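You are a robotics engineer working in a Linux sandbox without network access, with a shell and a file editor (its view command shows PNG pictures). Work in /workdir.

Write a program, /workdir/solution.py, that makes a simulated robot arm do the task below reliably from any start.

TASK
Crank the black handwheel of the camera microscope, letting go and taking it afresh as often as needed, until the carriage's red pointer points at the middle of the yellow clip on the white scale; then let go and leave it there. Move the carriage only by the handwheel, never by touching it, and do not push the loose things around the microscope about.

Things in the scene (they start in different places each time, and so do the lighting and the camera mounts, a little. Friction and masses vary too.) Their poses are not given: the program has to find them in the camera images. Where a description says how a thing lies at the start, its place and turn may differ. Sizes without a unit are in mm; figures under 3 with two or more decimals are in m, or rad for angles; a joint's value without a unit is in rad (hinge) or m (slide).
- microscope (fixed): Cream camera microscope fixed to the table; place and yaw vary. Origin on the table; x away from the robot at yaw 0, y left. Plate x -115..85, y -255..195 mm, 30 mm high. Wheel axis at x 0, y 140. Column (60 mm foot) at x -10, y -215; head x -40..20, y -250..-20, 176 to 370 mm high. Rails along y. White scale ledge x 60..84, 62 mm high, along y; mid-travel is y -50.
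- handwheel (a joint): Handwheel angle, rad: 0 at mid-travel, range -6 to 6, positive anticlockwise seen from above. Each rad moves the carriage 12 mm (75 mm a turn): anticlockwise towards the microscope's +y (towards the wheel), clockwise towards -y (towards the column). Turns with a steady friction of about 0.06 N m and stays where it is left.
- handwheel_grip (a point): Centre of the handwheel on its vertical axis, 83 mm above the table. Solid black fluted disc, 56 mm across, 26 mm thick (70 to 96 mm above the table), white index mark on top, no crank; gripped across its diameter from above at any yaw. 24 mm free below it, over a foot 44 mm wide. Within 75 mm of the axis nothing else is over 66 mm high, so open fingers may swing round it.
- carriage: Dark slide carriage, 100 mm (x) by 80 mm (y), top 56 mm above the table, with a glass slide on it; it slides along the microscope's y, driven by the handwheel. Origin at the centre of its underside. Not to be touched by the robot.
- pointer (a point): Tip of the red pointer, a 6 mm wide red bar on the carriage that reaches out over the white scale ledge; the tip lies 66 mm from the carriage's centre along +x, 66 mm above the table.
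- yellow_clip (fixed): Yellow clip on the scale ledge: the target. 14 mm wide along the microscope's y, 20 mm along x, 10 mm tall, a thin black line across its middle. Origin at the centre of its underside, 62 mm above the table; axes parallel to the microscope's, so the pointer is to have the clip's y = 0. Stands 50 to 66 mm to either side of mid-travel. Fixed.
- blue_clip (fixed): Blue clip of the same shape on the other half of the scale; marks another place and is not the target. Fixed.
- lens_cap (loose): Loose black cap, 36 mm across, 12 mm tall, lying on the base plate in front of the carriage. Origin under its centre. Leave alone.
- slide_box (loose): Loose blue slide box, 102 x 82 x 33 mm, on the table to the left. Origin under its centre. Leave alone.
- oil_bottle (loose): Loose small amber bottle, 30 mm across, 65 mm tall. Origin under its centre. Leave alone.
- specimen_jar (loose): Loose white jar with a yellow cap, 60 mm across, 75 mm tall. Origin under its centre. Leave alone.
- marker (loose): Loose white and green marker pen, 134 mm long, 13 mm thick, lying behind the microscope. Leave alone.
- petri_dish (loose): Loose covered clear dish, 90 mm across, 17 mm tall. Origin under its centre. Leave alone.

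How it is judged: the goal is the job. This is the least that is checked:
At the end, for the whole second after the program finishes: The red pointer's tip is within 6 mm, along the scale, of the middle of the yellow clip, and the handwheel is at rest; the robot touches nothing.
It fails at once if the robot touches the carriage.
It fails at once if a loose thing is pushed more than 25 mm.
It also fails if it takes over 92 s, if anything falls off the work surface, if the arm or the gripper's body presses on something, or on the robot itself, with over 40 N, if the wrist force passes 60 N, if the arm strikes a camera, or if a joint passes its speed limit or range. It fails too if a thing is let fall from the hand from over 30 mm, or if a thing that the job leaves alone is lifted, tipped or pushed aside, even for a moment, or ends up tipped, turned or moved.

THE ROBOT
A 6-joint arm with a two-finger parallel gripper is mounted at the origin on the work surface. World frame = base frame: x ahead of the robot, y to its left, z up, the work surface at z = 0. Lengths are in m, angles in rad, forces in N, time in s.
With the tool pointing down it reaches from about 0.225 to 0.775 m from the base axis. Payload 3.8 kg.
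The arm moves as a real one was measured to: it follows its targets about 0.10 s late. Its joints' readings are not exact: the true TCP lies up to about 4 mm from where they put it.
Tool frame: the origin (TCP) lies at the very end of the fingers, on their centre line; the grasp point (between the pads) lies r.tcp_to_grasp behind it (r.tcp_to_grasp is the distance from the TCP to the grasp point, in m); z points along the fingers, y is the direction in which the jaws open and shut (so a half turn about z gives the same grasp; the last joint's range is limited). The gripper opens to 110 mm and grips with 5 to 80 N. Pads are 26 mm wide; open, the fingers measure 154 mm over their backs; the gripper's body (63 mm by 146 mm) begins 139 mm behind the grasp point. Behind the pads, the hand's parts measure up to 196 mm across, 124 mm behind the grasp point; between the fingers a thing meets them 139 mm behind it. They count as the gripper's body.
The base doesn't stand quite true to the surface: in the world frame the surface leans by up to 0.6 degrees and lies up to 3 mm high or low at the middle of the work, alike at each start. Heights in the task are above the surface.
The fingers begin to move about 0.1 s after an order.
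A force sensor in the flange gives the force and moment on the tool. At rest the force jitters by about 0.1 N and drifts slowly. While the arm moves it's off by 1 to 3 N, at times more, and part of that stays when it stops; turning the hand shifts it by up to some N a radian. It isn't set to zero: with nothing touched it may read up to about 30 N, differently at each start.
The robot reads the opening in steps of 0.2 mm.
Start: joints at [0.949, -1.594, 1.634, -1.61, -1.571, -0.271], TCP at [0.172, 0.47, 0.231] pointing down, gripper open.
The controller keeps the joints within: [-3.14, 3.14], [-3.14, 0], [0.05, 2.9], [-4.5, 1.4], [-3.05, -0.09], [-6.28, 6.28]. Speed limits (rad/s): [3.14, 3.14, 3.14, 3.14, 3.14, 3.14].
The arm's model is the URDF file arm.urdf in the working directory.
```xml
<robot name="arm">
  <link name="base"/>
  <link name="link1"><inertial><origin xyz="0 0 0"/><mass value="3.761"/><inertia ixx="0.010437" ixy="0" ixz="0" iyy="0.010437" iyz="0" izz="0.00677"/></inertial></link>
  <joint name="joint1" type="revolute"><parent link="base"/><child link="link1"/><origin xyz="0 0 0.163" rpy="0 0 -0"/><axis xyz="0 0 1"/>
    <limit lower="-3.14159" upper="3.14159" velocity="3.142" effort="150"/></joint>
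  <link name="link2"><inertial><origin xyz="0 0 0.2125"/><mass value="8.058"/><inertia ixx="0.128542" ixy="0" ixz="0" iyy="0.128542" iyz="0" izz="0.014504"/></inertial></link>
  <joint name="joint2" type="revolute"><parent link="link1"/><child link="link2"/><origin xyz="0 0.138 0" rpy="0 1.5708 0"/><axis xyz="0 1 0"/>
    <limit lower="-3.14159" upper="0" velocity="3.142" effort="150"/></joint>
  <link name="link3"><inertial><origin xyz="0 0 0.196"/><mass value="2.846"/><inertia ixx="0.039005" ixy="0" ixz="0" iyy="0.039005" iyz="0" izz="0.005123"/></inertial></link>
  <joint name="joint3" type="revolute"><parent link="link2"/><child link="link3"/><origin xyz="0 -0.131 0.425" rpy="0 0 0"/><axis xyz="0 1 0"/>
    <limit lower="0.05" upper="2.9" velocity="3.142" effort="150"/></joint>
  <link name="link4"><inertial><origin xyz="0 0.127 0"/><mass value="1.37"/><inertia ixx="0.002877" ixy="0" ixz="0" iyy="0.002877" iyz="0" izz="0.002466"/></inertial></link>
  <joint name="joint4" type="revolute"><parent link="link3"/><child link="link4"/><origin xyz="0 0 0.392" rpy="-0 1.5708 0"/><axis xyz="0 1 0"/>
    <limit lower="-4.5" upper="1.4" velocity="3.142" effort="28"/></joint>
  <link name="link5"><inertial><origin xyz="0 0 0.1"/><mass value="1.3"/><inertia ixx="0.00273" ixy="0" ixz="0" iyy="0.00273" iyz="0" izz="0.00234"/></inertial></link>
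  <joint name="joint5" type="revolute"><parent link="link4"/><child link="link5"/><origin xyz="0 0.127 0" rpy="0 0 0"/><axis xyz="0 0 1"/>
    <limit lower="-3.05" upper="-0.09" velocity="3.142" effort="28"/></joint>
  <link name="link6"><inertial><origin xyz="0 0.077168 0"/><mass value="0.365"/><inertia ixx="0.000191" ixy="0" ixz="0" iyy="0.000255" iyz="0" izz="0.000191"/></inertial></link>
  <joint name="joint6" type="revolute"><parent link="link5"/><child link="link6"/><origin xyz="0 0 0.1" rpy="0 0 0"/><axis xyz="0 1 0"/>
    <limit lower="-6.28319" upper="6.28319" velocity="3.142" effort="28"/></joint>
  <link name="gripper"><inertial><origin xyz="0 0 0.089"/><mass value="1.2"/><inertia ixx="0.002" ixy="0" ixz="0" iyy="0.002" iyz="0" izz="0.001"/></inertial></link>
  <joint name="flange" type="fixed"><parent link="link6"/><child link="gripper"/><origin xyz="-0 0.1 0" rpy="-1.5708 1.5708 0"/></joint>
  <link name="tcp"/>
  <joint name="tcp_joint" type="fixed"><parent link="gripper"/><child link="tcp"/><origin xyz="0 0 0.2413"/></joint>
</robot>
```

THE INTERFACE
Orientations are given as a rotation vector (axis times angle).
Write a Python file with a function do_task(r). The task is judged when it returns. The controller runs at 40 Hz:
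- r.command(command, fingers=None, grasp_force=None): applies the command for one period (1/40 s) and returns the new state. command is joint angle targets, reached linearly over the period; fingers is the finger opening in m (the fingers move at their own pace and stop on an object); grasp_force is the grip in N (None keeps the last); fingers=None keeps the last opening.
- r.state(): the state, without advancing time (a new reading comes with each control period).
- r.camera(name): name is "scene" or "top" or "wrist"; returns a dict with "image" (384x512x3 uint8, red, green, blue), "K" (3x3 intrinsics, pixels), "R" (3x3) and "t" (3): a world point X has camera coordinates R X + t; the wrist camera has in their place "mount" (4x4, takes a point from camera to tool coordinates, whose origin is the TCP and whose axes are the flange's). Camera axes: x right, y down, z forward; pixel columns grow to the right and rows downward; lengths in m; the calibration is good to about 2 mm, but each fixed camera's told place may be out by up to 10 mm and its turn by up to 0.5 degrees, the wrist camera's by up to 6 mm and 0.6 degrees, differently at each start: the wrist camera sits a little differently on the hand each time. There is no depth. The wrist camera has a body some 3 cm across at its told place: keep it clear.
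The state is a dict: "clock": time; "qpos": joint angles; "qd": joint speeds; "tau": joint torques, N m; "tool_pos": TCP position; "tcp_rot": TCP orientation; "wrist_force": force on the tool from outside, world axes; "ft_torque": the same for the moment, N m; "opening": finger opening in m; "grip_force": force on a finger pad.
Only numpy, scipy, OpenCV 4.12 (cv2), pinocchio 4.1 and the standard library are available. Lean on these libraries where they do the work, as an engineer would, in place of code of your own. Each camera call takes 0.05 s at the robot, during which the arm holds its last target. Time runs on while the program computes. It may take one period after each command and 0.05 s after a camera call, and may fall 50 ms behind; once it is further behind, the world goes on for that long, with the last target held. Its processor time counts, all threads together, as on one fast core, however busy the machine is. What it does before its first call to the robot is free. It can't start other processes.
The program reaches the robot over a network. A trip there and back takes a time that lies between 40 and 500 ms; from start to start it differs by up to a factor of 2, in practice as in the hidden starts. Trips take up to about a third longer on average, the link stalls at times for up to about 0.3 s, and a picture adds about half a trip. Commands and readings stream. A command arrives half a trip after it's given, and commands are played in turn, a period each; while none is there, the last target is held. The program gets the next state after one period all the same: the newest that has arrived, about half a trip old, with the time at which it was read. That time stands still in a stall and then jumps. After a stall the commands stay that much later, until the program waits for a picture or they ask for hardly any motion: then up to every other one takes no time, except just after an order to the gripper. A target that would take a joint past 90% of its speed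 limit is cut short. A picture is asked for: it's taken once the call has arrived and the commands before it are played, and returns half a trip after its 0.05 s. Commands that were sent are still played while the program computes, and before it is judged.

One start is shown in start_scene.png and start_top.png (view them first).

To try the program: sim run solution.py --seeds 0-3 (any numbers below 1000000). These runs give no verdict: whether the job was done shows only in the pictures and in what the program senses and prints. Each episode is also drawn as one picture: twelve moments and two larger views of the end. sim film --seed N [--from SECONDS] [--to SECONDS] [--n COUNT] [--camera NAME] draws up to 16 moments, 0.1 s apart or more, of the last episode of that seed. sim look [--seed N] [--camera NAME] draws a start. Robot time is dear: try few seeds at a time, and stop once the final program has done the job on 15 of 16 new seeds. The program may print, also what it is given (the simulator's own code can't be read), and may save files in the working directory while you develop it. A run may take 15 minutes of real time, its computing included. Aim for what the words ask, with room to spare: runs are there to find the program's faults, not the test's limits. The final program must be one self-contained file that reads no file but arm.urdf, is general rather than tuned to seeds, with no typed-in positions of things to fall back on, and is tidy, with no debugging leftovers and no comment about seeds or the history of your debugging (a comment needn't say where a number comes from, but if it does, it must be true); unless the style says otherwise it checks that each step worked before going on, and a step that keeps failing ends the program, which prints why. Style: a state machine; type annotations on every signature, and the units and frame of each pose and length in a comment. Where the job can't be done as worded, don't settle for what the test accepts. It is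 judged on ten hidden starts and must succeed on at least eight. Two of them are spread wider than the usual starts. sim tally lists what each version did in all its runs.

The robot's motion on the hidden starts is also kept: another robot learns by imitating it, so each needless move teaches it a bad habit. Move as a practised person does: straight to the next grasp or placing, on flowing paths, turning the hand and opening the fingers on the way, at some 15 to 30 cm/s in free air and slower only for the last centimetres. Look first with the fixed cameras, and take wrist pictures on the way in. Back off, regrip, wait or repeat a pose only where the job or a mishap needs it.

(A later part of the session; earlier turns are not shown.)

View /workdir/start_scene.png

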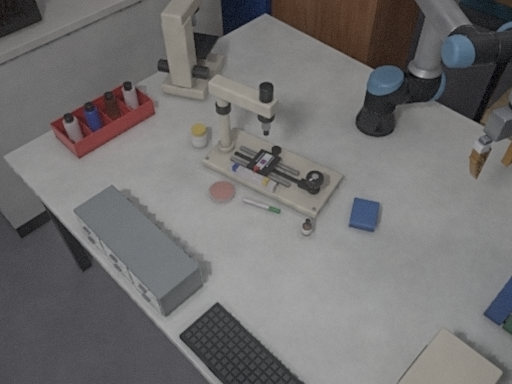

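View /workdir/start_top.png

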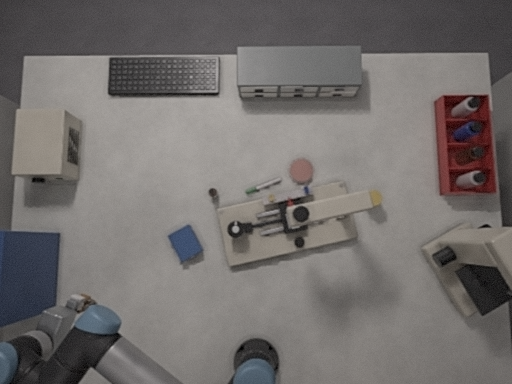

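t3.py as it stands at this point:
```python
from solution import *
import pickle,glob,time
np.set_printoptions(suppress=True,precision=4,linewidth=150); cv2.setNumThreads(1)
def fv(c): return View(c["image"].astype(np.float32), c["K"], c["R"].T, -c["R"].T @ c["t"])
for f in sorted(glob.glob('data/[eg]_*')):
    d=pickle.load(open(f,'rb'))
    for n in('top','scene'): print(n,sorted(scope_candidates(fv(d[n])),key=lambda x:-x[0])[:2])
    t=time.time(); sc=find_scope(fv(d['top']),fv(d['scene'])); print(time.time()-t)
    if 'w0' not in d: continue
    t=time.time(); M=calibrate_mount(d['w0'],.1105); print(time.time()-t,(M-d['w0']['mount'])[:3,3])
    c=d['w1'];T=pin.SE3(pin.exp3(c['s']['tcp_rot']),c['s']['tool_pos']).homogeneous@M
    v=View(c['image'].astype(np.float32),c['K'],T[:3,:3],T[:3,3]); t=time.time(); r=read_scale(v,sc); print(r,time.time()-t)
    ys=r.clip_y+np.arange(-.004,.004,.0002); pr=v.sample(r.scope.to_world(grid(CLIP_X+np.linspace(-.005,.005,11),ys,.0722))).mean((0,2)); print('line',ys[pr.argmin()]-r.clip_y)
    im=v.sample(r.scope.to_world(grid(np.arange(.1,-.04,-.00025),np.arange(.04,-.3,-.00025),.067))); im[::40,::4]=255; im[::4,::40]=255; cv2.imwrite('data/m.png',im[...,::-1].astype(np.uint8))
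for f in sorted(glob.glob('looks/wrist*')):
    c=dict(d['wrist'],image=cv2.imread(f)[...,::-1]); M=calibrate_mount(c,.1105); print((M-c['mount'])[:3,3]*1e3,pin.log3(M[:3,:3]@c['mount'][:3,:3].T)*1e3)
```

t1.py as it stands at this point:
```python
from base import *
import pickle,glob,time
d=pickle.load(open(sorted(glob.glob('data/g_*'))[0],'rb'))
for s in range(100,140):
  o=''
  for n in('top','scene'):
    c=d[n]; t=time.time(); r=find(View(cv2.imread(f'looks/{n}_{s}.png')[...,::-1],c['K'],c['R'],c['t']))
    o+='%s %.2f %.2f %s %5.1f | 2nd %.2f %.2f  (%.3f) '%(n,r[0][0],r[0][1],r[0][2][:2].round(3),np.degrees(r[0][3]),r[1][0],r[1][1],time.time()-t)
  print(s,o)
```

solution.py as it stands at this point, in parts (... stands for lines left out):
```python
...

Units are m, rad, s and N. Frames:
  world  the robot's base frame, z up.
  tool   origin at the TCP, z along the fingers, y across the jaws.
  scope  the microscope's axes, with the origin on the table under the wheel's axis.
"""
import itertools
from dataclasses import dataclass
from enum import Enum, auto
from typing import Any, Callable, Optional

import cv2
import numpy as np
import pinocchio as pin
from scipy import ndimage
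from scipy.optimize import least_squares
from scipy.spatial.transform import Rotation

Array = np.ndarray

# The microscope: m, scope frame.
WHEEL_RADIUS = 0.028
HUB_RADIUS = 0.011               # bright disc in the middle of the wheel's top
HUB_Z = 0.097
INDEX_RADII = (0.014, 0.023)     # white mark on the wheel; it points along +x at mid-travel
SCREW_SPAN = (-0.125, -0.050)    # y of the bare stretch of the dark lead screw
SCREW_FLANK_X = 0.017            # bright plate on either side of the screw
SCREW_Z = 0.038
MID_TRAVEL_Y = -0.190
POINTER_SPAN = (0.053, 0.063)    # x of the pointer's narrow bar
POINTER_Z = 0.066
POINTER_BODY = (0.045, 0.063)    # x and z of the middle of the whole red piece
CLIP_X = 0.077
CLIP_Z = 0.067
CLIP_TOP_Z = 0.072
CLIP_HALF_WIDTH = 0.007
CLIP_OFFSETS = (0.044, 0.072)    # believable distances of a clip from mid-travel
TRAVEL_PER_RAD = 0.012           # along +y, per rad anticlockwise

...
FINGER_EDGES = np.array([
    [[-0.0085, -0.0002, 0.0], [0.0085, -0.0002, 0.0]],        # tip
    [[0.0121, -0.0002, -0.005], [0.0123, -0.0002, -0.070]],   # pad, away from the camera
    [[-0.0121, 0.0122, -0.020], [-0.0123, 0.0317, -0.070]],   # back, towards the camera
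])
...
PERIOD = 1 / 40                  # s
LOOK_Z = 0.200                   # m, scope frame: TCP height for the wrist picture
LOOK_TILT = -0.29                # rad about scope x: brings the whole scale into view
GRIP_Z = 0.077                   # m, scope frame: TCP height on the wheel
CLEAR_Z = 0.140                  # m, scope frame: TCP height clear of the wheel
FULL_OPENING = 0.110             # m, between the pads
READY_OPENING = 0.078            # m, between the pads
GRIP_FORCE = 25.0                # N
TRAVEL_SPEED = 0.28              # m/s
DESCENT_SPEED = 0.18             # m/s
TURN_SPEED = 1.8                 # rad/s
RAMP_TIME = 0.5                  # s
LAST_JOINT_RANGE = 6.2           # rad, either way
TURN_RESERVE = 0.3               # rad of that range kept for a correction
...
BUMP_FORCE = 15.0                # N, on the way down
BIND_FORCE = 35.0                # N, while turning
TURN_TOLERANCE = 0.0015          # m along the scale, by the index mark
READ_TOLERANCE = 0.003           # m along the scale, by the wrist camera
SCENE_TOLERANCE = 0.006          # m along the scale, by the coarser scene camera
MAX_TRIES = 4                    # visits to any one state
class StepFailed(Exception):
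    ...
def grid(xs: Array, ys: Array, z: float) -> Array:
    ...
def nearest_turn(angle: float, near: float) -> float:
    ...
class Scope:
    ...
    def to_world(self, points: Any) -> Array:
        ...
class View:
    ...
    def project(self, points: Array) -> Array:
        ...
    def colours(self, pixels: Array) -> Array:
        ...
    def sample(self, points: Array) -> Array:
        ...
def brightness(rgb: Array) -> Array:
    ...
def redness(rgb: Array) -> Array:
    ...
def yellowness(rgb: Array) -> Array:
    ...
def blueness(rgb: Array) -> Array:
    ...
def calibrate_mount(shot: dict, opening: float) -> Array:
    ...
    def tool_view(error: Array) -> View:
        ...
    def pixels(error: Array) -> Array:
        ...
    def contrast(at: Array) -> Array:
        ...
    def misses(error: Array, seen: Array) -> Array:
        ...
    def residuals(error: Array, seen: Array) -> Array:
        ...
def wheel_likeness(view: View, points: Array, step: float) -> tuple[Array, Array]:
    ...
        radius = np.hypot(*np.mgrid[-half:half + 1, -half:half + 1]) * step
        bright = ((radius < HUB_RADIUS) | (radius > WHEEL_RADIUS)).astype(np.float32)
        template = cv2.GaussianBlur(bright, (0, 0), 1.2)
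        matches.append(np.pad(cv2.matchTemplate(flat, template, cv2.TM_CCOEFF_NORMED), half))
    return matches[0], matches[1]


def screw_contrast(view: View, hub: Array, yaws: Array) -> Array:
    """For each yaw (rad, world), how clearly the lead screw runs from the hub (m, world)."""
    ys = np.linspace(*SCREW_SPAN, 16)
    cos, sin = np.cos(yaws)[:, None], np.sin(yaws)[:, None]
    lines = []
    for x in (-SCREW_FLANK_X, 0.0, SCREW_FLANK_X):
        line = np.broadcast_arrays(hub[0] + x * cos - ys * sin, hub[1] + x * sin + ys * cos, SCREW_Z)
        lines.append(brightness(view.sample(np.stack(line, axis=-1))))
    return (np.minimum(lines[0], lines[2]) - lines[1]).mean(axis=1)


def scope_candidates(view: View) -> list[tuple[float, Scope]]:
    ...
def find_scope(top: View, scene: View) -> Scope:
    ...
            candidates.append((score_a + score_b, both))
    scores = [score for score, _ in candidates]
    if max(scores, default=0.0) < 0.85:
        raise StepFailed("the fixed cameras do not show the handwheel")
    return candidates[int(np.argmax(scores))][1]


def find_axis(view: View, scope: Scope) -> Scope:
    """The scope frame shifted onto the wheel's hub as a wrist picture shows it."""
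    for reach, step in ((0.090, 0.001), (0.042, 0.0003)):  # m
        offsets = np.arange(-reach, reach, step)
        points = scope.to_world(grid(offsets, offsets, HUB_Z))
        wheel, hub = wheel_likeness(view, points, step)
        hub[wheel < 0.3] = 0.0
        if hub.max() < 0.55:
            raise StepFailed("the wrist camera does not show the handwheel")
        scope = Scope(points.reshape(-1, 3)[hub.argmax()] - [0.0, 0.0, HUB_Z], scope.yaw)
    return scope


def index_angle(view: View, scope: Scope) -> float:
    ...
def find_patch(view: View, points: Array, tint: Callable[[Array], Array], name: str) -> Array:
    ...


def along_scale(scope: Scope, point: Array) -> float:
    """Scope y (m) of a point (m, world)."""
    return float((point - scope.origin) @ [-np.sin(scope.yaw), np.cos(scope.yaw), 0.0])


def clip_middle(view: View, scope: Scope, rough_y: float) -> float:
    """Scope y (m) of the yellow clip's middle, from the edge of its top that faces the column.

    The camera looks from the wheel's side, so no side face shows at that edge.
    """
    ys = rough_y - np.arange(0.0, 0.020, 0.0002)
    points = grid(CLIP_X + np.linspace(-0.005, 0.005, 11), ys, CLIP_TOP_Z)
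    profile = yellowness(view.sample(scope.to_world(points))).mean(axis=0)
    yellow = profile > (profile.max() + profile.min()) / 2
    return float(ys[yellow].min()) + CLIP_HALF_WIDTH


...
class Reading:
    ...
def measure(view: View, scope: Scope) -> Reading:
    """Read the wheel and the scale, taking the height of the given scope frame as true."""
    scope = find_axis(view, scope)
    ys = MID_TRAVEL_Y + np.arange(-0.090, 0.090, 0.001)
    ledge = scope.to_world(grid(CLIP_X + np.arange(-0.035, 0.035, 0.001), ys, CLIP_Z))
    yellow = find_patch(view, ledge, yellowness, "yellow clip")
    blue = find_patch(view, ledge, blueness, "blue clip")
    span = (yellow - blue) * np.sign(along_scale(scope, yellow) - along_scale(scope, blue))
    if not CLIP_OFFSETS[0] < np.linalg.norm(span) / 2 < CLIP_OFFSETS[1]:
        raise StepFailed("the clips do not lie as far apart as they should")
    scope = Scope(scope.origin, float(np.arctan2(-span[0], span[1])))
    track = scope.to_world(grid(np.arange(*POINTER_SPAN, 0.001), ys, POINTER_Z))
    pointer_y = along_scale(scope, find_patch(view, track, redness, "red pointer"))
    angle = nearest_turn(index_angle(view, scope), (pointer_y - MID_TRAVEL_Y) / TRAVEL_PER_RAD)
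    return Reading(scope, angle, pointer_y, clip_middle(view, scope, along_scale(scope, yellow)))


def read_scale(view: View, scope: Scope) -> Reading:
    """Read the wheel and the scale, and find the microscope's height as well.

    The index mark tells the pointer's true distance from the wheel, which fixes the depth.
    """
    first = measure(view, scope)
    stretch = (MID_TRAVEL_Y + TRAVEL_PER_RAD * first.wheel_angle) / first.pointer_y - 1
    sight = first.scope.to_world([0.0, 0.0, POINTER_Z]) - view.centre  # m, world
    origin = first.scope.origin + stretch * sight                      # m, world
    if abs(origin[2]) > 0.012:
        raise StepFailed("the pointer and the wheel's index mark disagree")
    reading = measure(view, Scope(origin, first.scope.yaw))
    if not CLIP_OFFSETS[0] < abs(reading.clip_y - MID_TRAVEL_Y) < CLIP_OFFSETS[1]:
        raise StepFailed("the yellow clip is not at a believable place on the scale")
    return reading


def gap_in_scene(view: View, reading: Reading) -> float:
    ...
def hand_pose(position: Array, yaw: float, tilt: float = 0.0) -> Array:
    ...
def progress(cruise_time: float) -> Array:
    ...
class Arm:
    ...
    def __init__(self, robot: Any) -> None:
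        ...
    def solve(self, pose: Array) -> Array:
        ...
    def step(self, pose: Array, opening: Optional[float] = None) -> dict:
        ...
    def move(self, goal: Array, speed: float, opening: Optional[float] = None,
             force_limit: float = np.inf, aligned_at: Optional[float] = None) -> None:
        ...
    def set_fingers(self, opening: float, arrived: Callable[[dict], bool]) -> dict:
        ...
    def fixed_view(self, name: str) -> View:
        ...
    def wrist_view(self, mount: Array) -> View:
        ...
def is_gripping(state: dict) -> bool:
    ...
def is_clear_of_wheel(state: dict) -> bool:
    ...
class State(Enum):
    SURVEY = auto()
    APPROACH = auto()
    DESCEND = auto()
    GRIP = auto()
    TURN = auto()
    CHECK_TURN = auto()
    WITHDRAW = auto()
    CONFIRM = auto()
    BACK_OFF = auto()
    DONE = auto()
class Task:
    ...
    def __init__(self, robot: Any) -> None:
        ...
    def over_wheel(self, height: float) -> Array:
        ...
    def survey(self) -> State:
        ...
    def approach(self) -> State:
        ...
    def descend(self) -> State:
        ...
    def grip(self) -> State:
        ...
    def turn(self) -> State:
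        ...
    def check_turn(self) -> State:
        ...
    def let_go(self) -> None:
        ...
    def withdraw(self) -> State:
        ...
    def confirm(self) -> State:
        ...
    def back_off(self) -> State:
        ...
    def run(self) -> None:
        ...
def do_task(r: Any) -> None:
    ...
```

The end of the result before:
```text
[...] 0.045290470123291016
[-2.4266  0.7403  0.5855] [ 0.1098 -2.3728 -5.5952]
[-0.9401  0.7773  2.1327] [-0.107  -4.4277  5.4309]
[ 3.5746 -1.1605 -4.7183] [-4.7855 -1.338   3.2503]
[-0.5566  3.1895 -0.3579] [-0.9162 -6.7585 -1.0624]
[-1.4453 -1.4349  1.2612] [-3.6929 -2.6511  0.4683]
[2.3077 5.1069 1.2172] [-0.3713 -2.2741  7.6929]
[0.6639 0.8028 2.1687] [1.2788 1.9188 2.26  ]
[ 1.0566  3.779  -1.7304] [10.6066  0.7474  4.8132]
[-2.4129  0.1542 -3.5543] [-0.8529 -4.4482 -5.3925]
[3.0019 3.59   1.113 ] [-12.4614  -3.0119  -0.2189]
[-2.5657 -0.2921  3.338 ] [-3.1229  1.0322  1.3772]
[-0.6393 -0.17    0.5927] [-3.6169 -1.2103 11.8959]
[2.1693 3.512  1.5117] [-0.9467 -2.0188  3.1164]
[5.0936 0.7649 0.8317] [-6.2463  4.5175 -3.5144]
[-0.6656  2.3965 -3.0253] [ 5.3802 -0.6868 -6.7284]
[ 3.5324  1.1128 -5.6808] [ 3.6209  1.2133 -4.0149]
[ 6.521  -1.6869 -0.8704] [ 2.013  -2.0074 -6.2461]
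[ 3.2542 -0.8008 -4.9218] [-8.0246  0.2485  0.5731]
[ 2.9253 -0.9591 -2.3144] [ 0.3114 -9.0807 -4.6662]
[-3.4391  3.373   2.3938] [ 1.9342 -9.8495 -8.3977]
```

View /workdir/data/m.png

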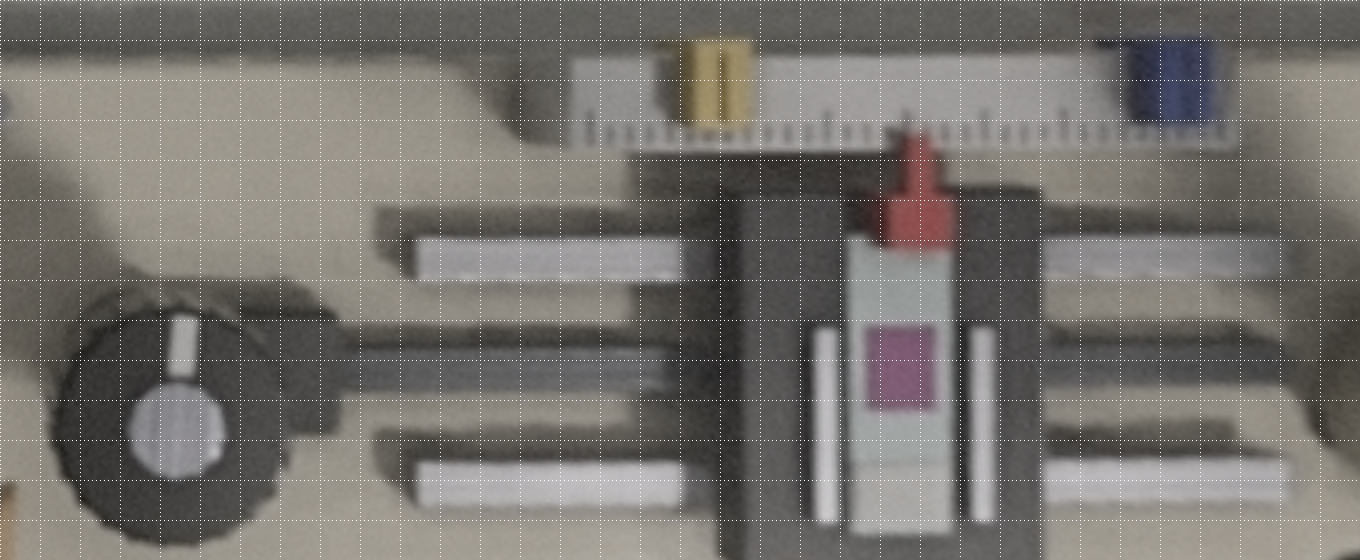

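```bash
cd /workdir; cat > t4.py <<'E'
from solution import *
import pickle,glob,time
np.set_printoptions(suppress=True,precision=2,linewidth=170)
def fv(c): return View(c["image"].astype(np.float32), c["K"], c["R"].T, -c["R"].T @ c["t"])
for f in sorted(glob.glob('data/e_*')):
    d=pickle.load(open(f,'rb')); sc=find_scope(fv(d['top']),fv(d['scene'])); M=calibrate_mount(d['w0'],.1105)
    def wv(c):
        T=pin.SE3(pin.exp3(c['s']['tcp_rot']),c['s']['tool_pos']).homogeneous@M
        return View(c['image'].astype(np.float32),c['K'],T[:3,:3],T[:3,3])
    V={k:wv(d[k]) for k in('w1','w2','w3')}; r=read_scale(V['w1'],sc); S=Scope(r.scope.origin*[1,1,0],r.scope.yaw)
    def h(name,xs,ys,z0,a,b,mask=None):
        zs=z0+np.arange(-.012,.012,.0002); o=[]
        for z in zs:
            g=grid(np.arange(*xs,.0003),np.arange(*ys,.0003),z); P=S.to_world(g); m=np.ones(g.shape[:2],bool) if mask is None else mask(g)
            o.append(np.corrcoef(V[a].sample(P).mean(-1)[m],V[b].sample(P).mean(-1)[m])[0,1])
        print(name,a,b,round(zs[np.argmax(o)]*1e3,1),round(max(o),3))
    h('hub',(-.015,.015),(-.015,.015),.097,'w2','w3',lambda g:(g[...,0]<0)|(abs(g[...,1])>.005))
    h('index end',(.018,.027),(-.005,.005),.097,'w2','w3')
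    h('rails',(-.035,.035),(-.11,-.085),.04,'w2','w3')
    for k in('w1',):
        ys=np.arange(-.10,-.28,-.0001); p=V[k].sample(S.to_world(grid(np.arange(.062,.066,.0005),ys,.062))).mean((0,2)); p=ndimage.gaussian_filter1d(p,5)-ndimage.gaussian_filter1d(p,25)
        i=np.flatnonzero((p==ndimage.minimum_filter(p,45))&(p<-2)); print(ys[i]*1e3)
    # straightness of the plate's far edge in w2
    im=cv2.GaussianBlur(d['w2']['image'].astype(np.float32),(0,0),1); 
    P=S.to_world(grid(np.arange(.078,.092,.0001),np.arange(.045,-.09,-.0005),.03)); y=V['w2'].sample(P).mean(-1); y=ndimage.gaussian_filter(y,(8,6),order=(1,0)); print((78+abs(y).argmax(0)*.1)[::15])
E
python3 t4.py
```

```text
hub w2 w3 96.8 0.989
index end w2 w3 94.8 0.94
rails w2 w3 33.2 -0.044
[-100.  -107.8 -112.8 -117.8 -122.6 -127.4 -132.3 -137.3 -142.4 -147.4 -152.1 -157.2 -162.2 -167.2 -172.  -177.  -185.2 -191.3 -196.6 -201.6 -206.5 -211.5 -216.3 -221.3
 -226.3 -231.2 -236.2 -241.  -245.8 -250.8 -255.7 -260.7 -265.7 -272.2]
[83.5 82.6 82.6 82.6 82.4 82.3 82.2 82.3 82.2 81.8 83.6 82.2 83.5 82.5 82.2 82.2 82.1 84.6]
hub w2 w3 95.4 0.963
index end w2 w3 94.2 0.994
rails w2 w3 28.0 0.241
[-100.  -106.8 -111.7 -116.7 -121.6 -126.5 -131.5 -136.2 -141.1 -146.1 -150.9 -155.9 -160.9 -165.7 -170.6 -175.5 -184.5 -190.1 -195.2 -200.3 -205.  -210.  -214.7 -224.7
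 -229.5 -234.3 -239.4 -249.  -254.1 -259.4 -269.9]
[83.6 83.8 85.8 86.  83.1 86.4 86.2 83.2 83.5 83.4 86.1 83.5 86.1 83.4 83.2 83.3 83.2 86.4]
```

```bash
cd /workdir; python3 - <<'E'
import re
s=open('solution.py').read()
def cut(a,b):
    global s
    i=s.index(a); j=s.index(b,i); t=s[i:j]; s=s[:i]+s[j:]; return t
def rep(a,b):
    global s
    assert s.count(a)==1,a
    s=s.replace(a,b)
cut("SCREW_SPAN =","MID_TRAVEL_Y =")
rep("HUB_Z = 0.097","HUB_Z = 0.098")
rep("CLIP_X = 0.077","CLIP_X = 0.078")
cut("def screw_contrast","def find_axis")
rep("def clip_middle",'''def find_clips(view: View, scope: Scope) -> tuple[Array, Scope]:
    """The yellow clip's centre (m, world) and the scope frame that the two clips imply."""
    xs = CLIP_X + np.arange(-0.040, 0.040, 0.001)
    ledge = scope.to_world(grid(xs, MID_TRAVEL_Y + np.arange(-0.110, 0.110, 0.001), CLIP_Z))
    yellow = find_patch(view, ledge, yellowness, "yellow clip")
    blue = find_patch(view, ledge, blueness, "blue clip")
    span = (yellow - blue) * np.sign(along_scale(scope, yellow) - along_scale(scope, blue))
    if not CLIP_OFFSETS[0] < np.linalg.norm(span) / 2 < CLIP_OFFSETS[1]:
        raise StepFailed("the clips do not lie as far apart as they should")
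    between = Scope((yellow + blue) / 2, float(np.arctan2(-span[0], span[1])))
    return yellow, Scope(between.to_world([-CLIP_X, -MID_TRAVEL_Y, -CLIP_Z]), between.yaw)


def find_scope(top: View, scene: View) -> Scope:
    """Rough pose of the microscope: a wheel in the top view that the scene view's clips bear out."""
    step = 0.002  # m
    points = grid(np.arange(0.18, 0.84, step), np.arange(-0.55, 0.60, step), HUB_Z)  # m, world
    match = np.minimum(*wheel_likeness(top, points, step))
    peaks = np.flatnonzero((match == ndimage.maximum_filter(match, 15)) & (match > 0.2))
    hubs = points.reshape(-1, 3)[peaks[np.argsort(-match.flat[peaks])[:12]]]  # m, world
    for hub, yaw in itertools.product(hubs, sorted(np.arange(-1.0, 1.1, 0.2), key=abs)):
        origin = hub * [1, 1, 0]  # m, world
        try:
            _, implied = find_clips(scene, Scope(origin, yaw))
            _, implied = find_clips(scene, implied)
        except StepFailed:
            continue
        if np.linalg.norm(implied.origin - origin) < CAMERAS_AGREE:
            return Scope(0.7 * origin + 0.3 * implied.origin, implied.yaw)
    raise StepFailed("the fixed cameras do not show the handwheel and the clips")


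def clip_middle''')
cut("    ys = MID_TRAVEL_Y + np.arange(-0.090","    track = scope")
rep("    track = scope",'''    yellow, implied = find_clips(view, scope)
    scope = Scope(scope.origin, implied.yaw)
    ys = MID_TRAVEL_Y + np.arange(-0.090, 0.090, 0.001)
    track = scope''')
rep("# Checks.\n","# Checks.\nCAMERAS_AGREE = 0.060            # m, between the fixed cameras' places for the wheel\n")
rep("which fixes the depth.\n","which fixes the depth.\n    That is about as sure as the table's nominal height, so the pose returned is their mean.\n")
rep("    return reading\n","    origin = (first.scope.origin + reading.scope.origin) / 2\n    return replace(reading, scope=Scope(origin, reading.scope.yaw))\n")
rep("abs(origin[2]) > 0.012","abs(origin[2]) > 0.016")
rep("import dataclass","import dataclass, replace")
open('solution.py','w').write(s)
E
cat > t5.py <<'E'
import solution
from solution import *
import pickle,glob,time
def fv(c): return View(c["image"].astype(np.float32), c["K"], c["R"].T, -c["R"].T @ c["t"])
D=[pickle.load(open(f,'rb')) for f in sorted(glob.glob('data/[eg]_*'))]
for d in D: print(find_scope(fv(d['top']),fv(d['scene'])))
def mean(n,s):
    V=[fv(d[n]) for d in D]; return View(cv2.imread(f'looks/{n}_{s}.png')[...,::-1].astype(np.float32),V[0].intrinsics,Rotation.from_matrix([v.rotation for v in V]).mean().as_matrix(),np.mean([v.centre for v in V],0))
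solution.CAMERAS_AGREE=.09
fp=solution.find_patch; L={}
def spy(view,points,tint,name):
    s=cv2.GaussianBlur(tint(view.sample(points)),(0,0),1.5); L[name]=int(s.max()-np.median(s)); return fp(view,points,tint,name)
solution.find_patch=spy
for s in sorted(int(f[10:-4]) for f in glob.glob('looks/top_*')):
    t=time.time()
    try: r=find_scope(mean('top',s),mean('scene',s)); print(s,r.origin[:2].round(3),round(np.degrees(r.yaw),1),list(L.values()),round(time.time()-t,2))
    except StepFailed as e: print(s,e)
E
python3 t5.py
cat > devtail.py <<'E'

import pickle,time
_task=do_task
class Spy:
    def __init__(s,r): s.r=r; s.log=[]; s.shots=[]
    def state(s): return s.r.state()
    def command(s,q,**k): st=s.r.command(q,**k); s.log.append((np.array(q),k,st)); return st
    def camera(s,n): c=s.r.camera(n); s.shots.append((n,c,s.r.state())); return c
def do_task(r):
    cv2.setNumThreads(1); spy=Spy(r); t=Task(spy); t.run(); print('end',r.state()['clock'],t.scope, 'q6',t.arm.joints[5])
    n=len(spy.log); a=t.arm; rd=t.reading
    yaw=nearest_turn(t.scope.yaw,a.pose[5])
    if abs(a.joints[5]-(yaw-a.pose[5]))>6.1: yaw=t.scope.yaw
    a.move(hand_pose(t.over_wheel(.18),yaw),.28); a.move(hand_pose(t.over_wheel(.19),yaw,LOOK_TILT),.28); v=a.wrist_view(t.mount)
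    S=Scope(t.scope.origin*[1,1,2],t.scope.yaw)
    ys=rd.clip_y+np.arange(-.003,.003,.0002); pr=v.sample(S.to_world(grid(CLIP_X+np.linspace(-.005,.005,11),ys,.0722))).mean((0,2))
    p=along_scale(S,find_patch(v,S.to_world(grid(np.arange(.054,.063,.001),rd.clip_y+np.arange(-.03,.03,.001),.066)),redness,'p'))
    print('CLOSE-UP line - pointer: %.1f mm'%(1e3*(ys[pr.argmin()]-p)))
    crop=v.sample(S.to_world(grid(np.arange(.1,.03,-.00025),rd.clip_y+np.arange(.035,-.035,-.00025),.069)))
    pickle.dump(dict(log=spy.log[:n],shots=spy.shots,crop=crop,mount=t.mount,o=t.scope.origin,yaw=t.scope.yaw,clip=rd.clip_y),open('data/r_%03d_%03d.pkl'%tuple(t.scope.origin[:2]*1000),'wb'))
E
```

```text
Scope(origin=array([ 5.01426217e-01,  2.11712903e-01, -2.08166817e-17]), yaw=0.005280278816004642)
Scope(origin=array([ 5.44223500e-01,  9.84523796e-03, -4.16333634e-18]), yaw=0.08222713057511988)
Scope(origin=array([ 5.31807063e-01,  8.79554091e-02, -8.32667268e-18]), yaw=-0.28745721327961365)
Scope(origin=array([0.56515688, 0.21832627, 0.        ]), yaw=0.278012314535023)
Scope(origin=array([ 5.66039395e-01,  1.56138096e-01, -1.24900090e-17]), yaw=-0.2465249573777562)
100 [0.557 0.132] -12.7 [37, 32] 0.06
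101 [0.482 0.081] 3.2 [24, 30] 0.06
102 [0.424 0.026] -5.8 [39, 41] 0.05
103 [0.41  0.173] 13.2 [38, 30] 0.05
104 [0.561 0.1  ] -11.8 [30, 27] 0.06
105 [0.465 0.222] -0.4 [30, 44] 0.05
106 [0.614 0.084] -3.1 [33, 41] 0.05
107 [0.449 0.063] 8.6 [36, 39] 0.05
108 [0.588 0.026] -5.6 [33, 46] 0.05
109 [0.482 0.117] -5.8 [26, 20] 0.06
110 [0.511 0.202] 1.1 [37, 47] 0.06
111 [0.539 0.028] 3.4 [18, 24] 0.05
112 [0.64  0.289] -18.8 [41, 38] 0.1
113 [ 0.43  -0.047] 3.4 [33, 33] 0.05
114 [ 0.512 -0.052] 9.4 [41, 43] 0.05
115 [0.546 0.036] 14.5 [33, 42] 0.05
116 [0.461 0.097] 16.4 [35, 44] 0.05
117 [0.523 0.082] -5.1 [30, 35] 0.05
118 [0.496 0.269] -11.7 [33, 43] 0.06
119 [0.621 0.074] -13.5 [31, 38] 0.06
120 [0.465 0.074] 7.2 [22, 31] 0.05
121 [0.517 0.161] 0.8 [40, 45] 0.05
122 [ 0.577 -0.032] -11.1 [35, 46] 0.05
123 [ 0.592 -0.03 ] -8.0 [29, 42] 0.04
124 [0.564 0.088] 11.2 [39, 25] 0.05
125 [0.556 0.012] -10.7 [35, 43] 0.05
126 [0.465 0.155] 14.4 [30, 31] 0.04
127 [0.456 0.081] 16.0 [31, 31] 0.05
128 [0.469 0.222] -4.3 [18, 32] 0.04
129 [ 0.484 -0.019] 12.7 [29, 25] 0.05
130 [ 0.542 -0.031] -2.9 [38, 31] 0.05
131 [0.673 0.113] -8.5 [33, 34] 0.05
132 [0.434 0.193] 13.3 [42, 43] 0.05
133 [0.503 0.017] 3.8 [35, 43] 0.04
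134 [ 0.475 -0.003] 11.0 [34, 42] 0.05
135 [0.516 0.176] 20.5 [38, 39] 0.05
136 [ 0.444 -0.012] -3.0 [30, 43] 0.05
137 [0.563 0.146] 5.9 [39, 37] 0.04
138 [0.565 0.242] 15.7 [38, 54] 0.04
139 [0.478 0.069] -15.5 [29, 41] 0.05
```

```bash
cd /workdir; cat solution.py devtail.py > dev.py; sim run dev.py --seeds 0-1; cat > show.py <<'E'
import pickle,sys,numpy as np
np.set_printoptions(suppress=True,precision=1,linewidth=170)
for f in sys.argv[1:]:
    d=pickle.load(open(f,'rb')); f0=d['log'][0][2]['wrist_force']; t0=d['log'][0][2]['ft_torque']; print(f)
    for q,k,s in d['log'][::7]: print('%.2f'%s['clock'],s['tool_pos']*1e3,'q6 %.2f op %.1f g %.1f'%(s['qpos'][5],s['opening']*1e3,s['grip_force']),k['fingers'],s['wrist_force']-f0,'%.2f'%(s['ft_torque']-t0)[2])
E
python3 show.py data/r_*
```

```text
seed 0: ran (16.19 s, 0.06 s of it while the program computed)
  peaks (forces smoothed over 0.04 s; joint_speed as a share of its limit): {'wrist_N': 6.96, 'joint_speed': 0.57}
  printed:
    The yellow clip is -54.9 mm from the pointer.
    By the index mark -0.1 mm remain.
    By the scene camera +0.8 mm remain.
    Done: the pointer stands at the yellow clip.
    end 10.4667 Scope(origin=array([ 0.5291607 ,  0.08518154, -0.00187969]), yaw=-0.2839199889450423) q6 4.772774108076668
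    CLOSE-UP line - pointer: -0.5 mm
seed 1: ran (17.77 s, 0.05 s of it while the program computed)
  peaks (forces smoothed over 0.04 s; joint_speed as a share of its limit): {'wrist_N': 13.94, 'joint_speed': 0.57}
  printed:
    The yellow clip is -66.1 mm from the pointer.
    By the index mark -0.1 mm remain.
    By the scene camera +0.3 mm remain.
    Done: the pointer stands at the yellow clip.
    end 11.4083 Scope(origin=array([ 0.56608656,  0.20781947, -0.0016345 ]), yaw=0.27227685370251326) q6 5.355476902526301
    CLOSE-UP line - pointer: -0.8 mm
seed 0 drawn, picture: /workdir/pics/film_7_0.png
seed 1 drawn, picture: /workdir/pics/film_7_1.png
2 run
data/r_529_085.pkl
0.85 [171.8 469.6 231.1] q6 -0.27 op 110.5 g 0.0 0.11 [0. 0. 0.] 0.00
1.02 [171.8 469.5 231.1] q6 -0.27 op 110.5 g 0.0 0.11 [-0.1 -0.1 -0.2] -0.01
1.20 [173.  468.3 231. ] q6 -0.27 op 110.1 g 0.0 0.11 [-0.1  1.5 -0.5] 0.00
1.37 [183.1 457.5 230.1] q6 -0.26 op 109.9 g 0.0 0.11 [-1.6  3.2 -1.1] 0.01
1.56 [212.3 426.8 227.6] q6 -0.22 op 109.9 g 0.0 0.11 [-0.9  1.2 -0.2] -0.00
1.73 [245.7 391.6 224.8] q6 -0.17 op 109.9 g 0.0 0.11 [ 2.4  0.7 -0.8] -0.01
1.90 [277.6 357.8 222. ] q6 -0.13 op 109.9 g 0.0 0.11 [ 2.5 -1.1 -0.7] 0.00
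2.08 [312.8 320.5 219. ] q6 -0.07 op 109.9 g 0.0 0.11 [ 2.3 -1.2 -0.9] 0.03
2.26 [346.3 285.  216.1] q6 -0.02 op 109.9 g 0.0 0.11 [ 3.4 -1.2 -0.2] 0.02
2.43 [379.9 249.4 213.2] q6 0.04 op 109.9 g 0.0 0.11 [ 3.8 -2.1 -1.7] 0.04
2.61 [413.4 213.8 210.3] q6 0.11 op 109.9 g 0.0 0.11 [ 3.9 -3.7 -1.2] 0.04
2.77 [443.8 181.6 207.7] q6 0.17 op 109.9 g 0.0 0.11 [ 5.  -2.1 -2.2] 0.04
2.96 [480.5 142.6 204.5] q6 0.26 op 109.9 g 0.0 0.11 [ 3.9 -4.9 -0.3] 0.06
3.12 [509.9 111.3 201.9] q6 0.33 op 109.9 g 0.0 0.11 [ 5.  -6.5 -1.5] 0.09
3.30 [527.8  92.1 200.2] q6 0.38 op 109.9 g 0.0 None [ 4.9 -7.  -1.4] 0.10
3.85 [531.8  88.  200. ] q6 0.39 op 109.9 g 0.0 0.078 [ 3.4 -5.7 -0.6] 0.04
4.02 [531.8  88.  199.8] q6 0.39 op 105.2 g 0.0 0.078 [ 3.3 -5.2 -0.3] 0.04
4.19 [531.7  87.9 194.5] q6 0.37 op 79.0 g 0.0 0.078 [ 4.7 -6.4  0.1] 0.05
4.38 [530.9  87.1 174.4] q6 0.31 op 78.0 g 0.0 0.078 [ 4.  -5.   0.9] 0.05
4.55 [529.8  85.7 144.3] q6 0.24 op 78.0 g 0.0 0.078 [ 5.2 -5.7 -0.7] 0.01
4.72 [529.3  85.  113.1] q6 0.20 op 78.0 g 0.0 0.078 [ 4.3 -6.8 -0.4] -0.01
4.90 [529.   85.1  87.4] q6 0.19 op 78.0 g 0.0 0.078 [ 4.8 -6.5 -0.6] -0.01
5.07 [529.   85.2  76.5] q6 0.19 op 78.0 g 0.0 0.0 [ 4.8 -6.8 -0.6] -0.01
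5.25 [529.1  85.2  75.1] q6 0.19 op 69.0 g 0.0 0.0 [ 4.  -7.1  0.4] -0.01
5.42 [529.3  85.9  75.1] q6 0.19 op 53.4 g 25.0 None [ 7.3 -0.6 -2. ] -0.05
5.59 [529.3  85.9  75.1] q6 0.20 op 53.4 g 25.0 None [ 6.8 -0.7 -1.8] 0.04
5.77 [529.3  85.9  75.1] q6 0.25 op 53.4 g 25.0 None [ 7.1 -1.4 -1.4] 0.08
5.95 [529.3  85.8  75.1] q6 0.45 op 53.4 g 25.0 None [ 7.7 -2.9 -0.8] 0.10
6.12 [529.3  85.8  75.1] q6 0.74 op 53.4 g 25.0 None [ 5.2 -4.6 -0.8] 0.09
6.30 [529.2  85.7  75.1] q6 1.07 op 53.4 g 25.0 None [ 2.4 -7.   0.3] 0.06
6.47 [529.1  85.7  75.1] q6 1.38 op 53.4 g 25.0 None [ 0.8 -7.   1. ] 0.06
6.65 [529.1  85.7  75.1] q6 1.70 op 53.4 g 25.0 None [-0.7 -8.2  1.5] 0.06
6.82 [529.   85.8  75.1] q6 2.00 op 53.4 g 25.0 None [-3.9 -7.9  1.6] 0.07
7.00 [528.9  85.8  75.1] q6 2.33 op 53.4 g 25.0 None [-6.7 -6.2  2.4] 0.06
7.17 [528.9  85.9  75.1] q6 2.63 op 53.4 g 25.0 None [-7.9 -3.5  3.9] 0.05
7.35 [528.9  86.   75.1] q6 2.96 op 53.4 g 25.0 None [-8.6 -2.5  3.2] 0.06
7.52 [528.9  86.   75.1] q6 3.26 op 53.4 g 25.0 None [-9.3 -0.1  2. ] 0.06
7.70 [529.   86.1  75.1] q6 3.59 op 53.4 g 25.0 None [-9.   2.9  1. ] 0.08
7.86 [529.   86.1  75.1] q6 3.87 op 53.4 g 25.0 None [-6.6  4.2  2.5] 0.09
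8.04 [529.   86.1  75.1] q6 4.20 op 53.4 g 25.0 None [-5.2  6.6  0.8] 0.10
8.22 [529.1  86.2  75.1] q6 4.52 op 53.4 g 25.0 None [-3.6  7.3  1.6] 0.07
8.40 [529.1  86.2  75.1] q6 4.71 op 53.4 g 25.0 None [-1.7  7.2  0.9] 0.07
8.88 [529.1  86.2  75.1] q6 4.77 op 53.4 g 25.0 0.078 [-0.7  7.   0.1] 0.06
9.06 [529.1  86.2  75.1] q6 4.77 op 53.4 g 25.0 0.078 [-0.8  7.3  0.3] 0.07
9.22 [529.2  85.2  75.1] q6 4.77 op 76.4 g 0.0 None [-1.4  0.3 -0.2] 0.01
9.40 [529.2  85.2  75.1] q6 4.77 op 78.0 g 0.0 None [-1.1  0.5 -0.2] 0.00
9.57 [529.   85.2  77.6] q6 4.77 op 78.0 g 0.0 None [-1.5  0.4 -1. ] 0.02
9.75 [529.   85.2  85.1] q6 4.77 op 78.0 g 0.0 None [-1.6 -0.4 -1.6] -0.02
9.93 [529.1  85.2 103.6] q6 4.77 op 78.0 g 0.0 None [-1.3  0.5 -1. ] -0.01
10.11 [529.3  85.2 124.7] q6 4.77 op 78.0 g 0.0 None [-1.5  0.5  0.3] -0.01
data/r_566_207.pkl
1.09 [171.8 469.6 231.1] q6 -0.27 op 110.5 g 0.0 0.11 [0. 0. 0.] 0.00
1.27 [171.8 469.6 231.1] q6 -0.27 op 110.5 g 0.0 0.11 [-0.1 -0.3  0.1] 0.00
1.44 [172.2 469.3 231.1] q6 -0.27 op 110.1 g 0.0 0.11 [-0.1  0.3 -0.4] 0.00
1.62 [181.1 463.6 230.4] q6 -0.27 op 109.9 g 0.0 0.11 [-1.7  2.4 -0.7] 0.00
1.78 [200.7 451.2 228.9] q6 -0.26 op 109.9 g 0.0 0.11 [-2.3  1.5  0.4] 0.00
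1.97 [240.8 425.8 225.7] q6 -0.24 op 109.9 g 0.0 0.11 [-0.9  2.   0.4] -0.00
2.13 [280.  400.8 222.6] q6 -0.23 op 109.9 g 0.0 0.11 [-2.6  1.9 -0.4] 0.00
2.31 [321.2 374.4 219.3] q6 -0.20 op 109.9 g 0.0 0.11 [-0.5  0.2  0.8] 0.01
2.48 [362.4 348.1 216.1] q6 -0.17 op 109.9 g 0.0 0.11 [-1.3  0.4 -0.2] 0.01
2.67 [405.5 320.5 212.7] q6 -0.14 op 109.9 g 0.0 0.11 [-2.4  0.4  1.7] 0.01
2.83 [442.8 296.7 209.7] q6 -0.10 op 109.9 g 0.0 0.11 [-2.8  0.   1.1] 0.01
2.99 [482.  271.7 206.6] q6 -0.06 op 109.9 g 0.0 0.11 [-3.8  0.   0.1] 0.02
3.19 [528.  242.2 203. ] q6 -0.01 op 109.9 g 0.0 0.11 [-2.3 -0.2 -0.7] 0.04
3.37 [555.9 224.2 200.6] q6 0.02 op 109.9 g 0.0 None [-3.5  0.5  0.2] 0.04
4.00 [565.2 218.3 200. ] q6 0.03 op 109.9 g 0.0 0.078 [-3.4  1.5 -0.1] -0.01
4.17 [565.2 218.3 200. ] q6 0.03 op 109.9 g 0.0 0.078 [-3.4  1.4 -0.1] -0.01
4.34 [565.2 218.1 197.2] q6 0.02 op 81.2 g 0.0 0.078 [-4.3  1.4  1. ] 0.00
4.51 [565.4 215.9 182.8] q6 -0.02 op 78.0 g 0.0 0.078 [-3.7  1.3  1.4] 0.02
4.69 [565.8 211.3 153.4] q6 -0.09 op 78.0 g 0.0 0.078 [-2.3 -1.5 -0. ] 0.02
4.87 [566.2 208.2 122.2] q6 -0.14 op 78.0 g 0.0 0.078 [-2.8 -0.7  0.2] 0.04
5.05 [566.1 207.6  92.6] q6 -0.15 op 78.0 g 0.0 0.078 [-4.3 -0.5 -0.6] 0.04
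5.22 [565.9 207.8  77.8] q6 -0.15 op 78.0 g 0.0 0.0 [-3.   0.3 -0.5] 0.03
5.38 [566.  207.8  75.4] q6 -0.15 op 78.0 g 0.0 0.0 [-3.4 -0.3 -0.1] 0.04
5.58 [565.9 208.6  75.4] q6 -0.15 op 53.4 g 25.0 None [-4.6  4.5  0.3] -0.00
5.74 [565.9 208.6  75.4] q6 -0.15 op 53.4 g 25.0 None [-4.7  4.6  0.3] -0.01
5.92 [565.9 208.6  75.3] q6 -0.14 op 53.4 g 25.0 None [-5.1  4.7  0.3] 0.12
6.08 [565.9 208.6  75.3] q6 -0.06 op 53.4 g 25.0 None [-4.   4.6  0.8] 0.13
6.28 [565.9 208.7  75.4] q6 0.19 op 53.4 g 25.0 None [-5.5  6.4  0. ] 0.17
6.45 [565.9 208.9  75.4] q6 0.50 op 53.4 g 25.0 None [-4.8  8.6 -0.9] 0.14
6.62 [565.9 209.   75.4] q6 0.81 op 53.4 g 25.0 None [-3.9 11.  -1. ] 0.15
6.80 [566.1 209.1  75.3] q6 1.13 op 53.4 g 25.0 None [-2.8 13.7 -4. ] 0.13
6.97 [566.2 209.2  75.4] q6 1.44 op 53.4 g 25.0 None [-1.6 15.2 -2.8] 0.12
7.15 [566.4 209.2  75.4] q6 1.76 op 53.4 g 25.0 None [ 1.1 17.  -4. ] 0.10
7.33 [566.5 209.2  75.5] q6 2.07 op 53.4 g 25.0 None [ 2.7 15.3 -4.4] 0.08
7.49 [566.7 209.1  75.5] q6 2.37 op 53.4 g 25.0 None [ 5.4 16.1 -4.4] 0.08
7.67 [566.8 209.   75.5] q6 2.70 op 53.4 g 25.0 None [ 7.5 14.5 -5.9] 0.04
7.85 [566.8 208.8  75.5] q6 3.02 op 53.4 g 25.0 None [ 7.9 15.2 -6.1] 0.03
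8.02 [566.9 208.7  75.5] q6 3.32 op 53.4 g 25.0 None [ 9.3 13.7 -5.3] 0.04
8.18 [566.8 208.5  75.5] q6 3.62 op 53.4 g 25.0 None [ 9.7 11.  -5.9] 0.02
8.38 [566.8 208.4  75.5] q6 3.96 op 53.4 g 25.0 None [ 9.3  9.2 -3.3] 0.03
8.54 [566.6 208.3  75.5] q6 4.26 op 53.4 g 25.0 None [ 8.1  7.6 -4.3] 0.06
8.72 [566.5 208.2  75.4] q6 4.59 op 53.4 g 25.0 None [ 6.7  5.4 -3.2] 0.07
8.89 [566.3 208.2  75.4] q6 4.89 op 53.4 g 25.0 None [ 3.8  3.4 -1.8] 0.07
9.06 [566.2 208.2  75.4] q6 5.16 op 53.4 g 25.0 None [ 3.4  2.8 -1.1] 0.07
9.65 [566.1 208.3  75.4] q6 5.36 op 53.4 g 25.0 0.078 [ 1.   2.9 -0.3] 0.08
9.82 [566.1 208.3  75.4] q6 5.36 op 53.4 g 25.0 0.078 [ 0.9  3.  -0.3] 0.07
10.00 [566.1 207.9  75.4] q6 5.36 op 65.0 g 0.0 0.078 [-0.2 -0.1 -0.6] 0.01
10.18 [566.1 207.8  75.4] q6 5.36 op 77.6 g 0.0 None [-0.2 -0.  -0.2] 0.03
10.36 [566.1 207.8  75.4] q6 5.36 op 78.0 g 0.0 None [-0.2 -0.  -0.4] 0.01
10.53 [566.  207.8  78.4] q6 5.36 op 78.0 g 0.0 None [-0.3  0.2 -1.6] -0.01
10.70 [566.  207.8  90.5] q6 5.36 op 78.0 g 0.0 None [-0.4 -0.2 -1. ] 0.01
10.88 [566.1 207.8 111. ] q6 5.36 op 78.0 g 0.0 None [-0.3 -0.1 -0.6] 0.01
```

View /workdir/pics/film_7_1.png

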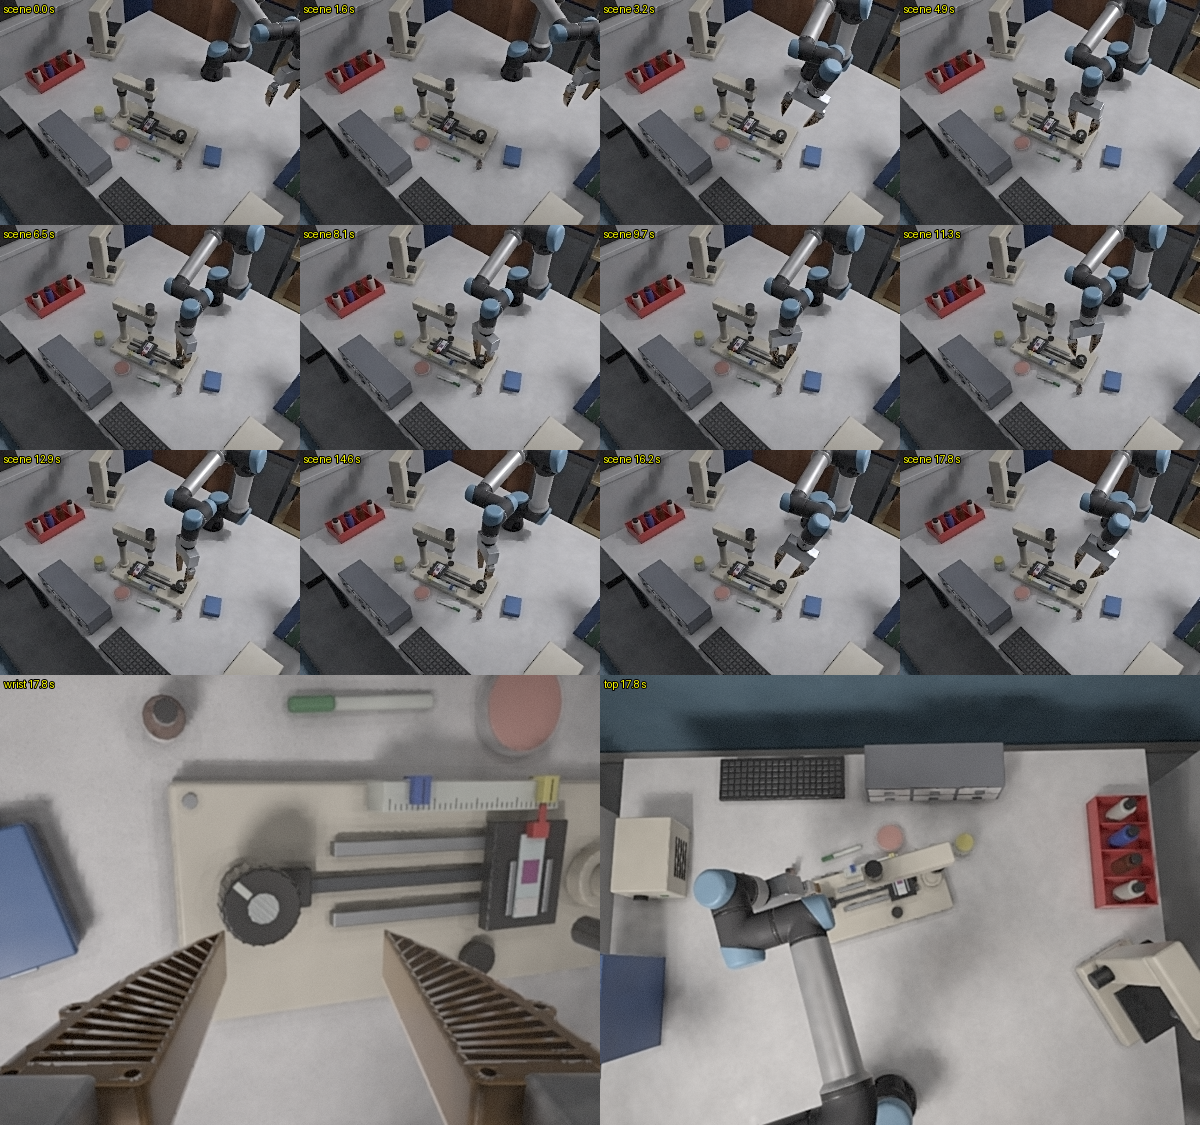

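```bash
cd /workdir; cat > f.py <<'E'
import pickle,glob,numpy as np,pinocchio as pin,os
np.set_printoptions(suppress=True,precision=1,linewidth=190)
for f in sorted(glob.glob('data/r_*'),key=os.path.getmtime):
    d=pickle.load(open(f,'rb')); S=[l[2] for l in d['log']]
    W=np.array([s['wrist_force'] for s in S]); T=np.array([pin.exp3(s['tcp_rot']).T@s['wrist_force'] for s in S]); g=np.array([s['grip_force']>0 for s in S]); i=g.argmax()-2
    j=[l[1]['fingers'] for l in d['log']].index(.078); n=lambda x:np.linalg.norm(x,axis=-1).max().round(1)
    P=np.array([s['tool_pos'] for s in S])
    print(f,'bias',T[0],'free: world',n(W[~g]-W[0]),'tool',n(T[~g]-T[0]),'| descent',n(T[j:i]-T[j]),'| turn',n(T[g]-T[i]),'pulled',(P[g].mean(0)-d['o'])[:2]*1e3,'z %.1f'%(d['o'][2]*1e3),'w %.1f'%(1e3*S[i+20]['opening']))
E
python3 f.py
```

```text
data/r_529_085.pkl bias [-6.9 -1.2 10.3] free: world 9.4 tool 7.4 | descent 4.6 | turn 28.0 pulled [-0.1  0.8] z -1.9 w 53.4
data/r_566_207.pkl bias [ 5.5 -2.8  2.4] free: world 4.7 tool 4.6 | descent 4.7 | turn 10.3 pulled [0.2 0.8] z -1.6 w 53.4
```

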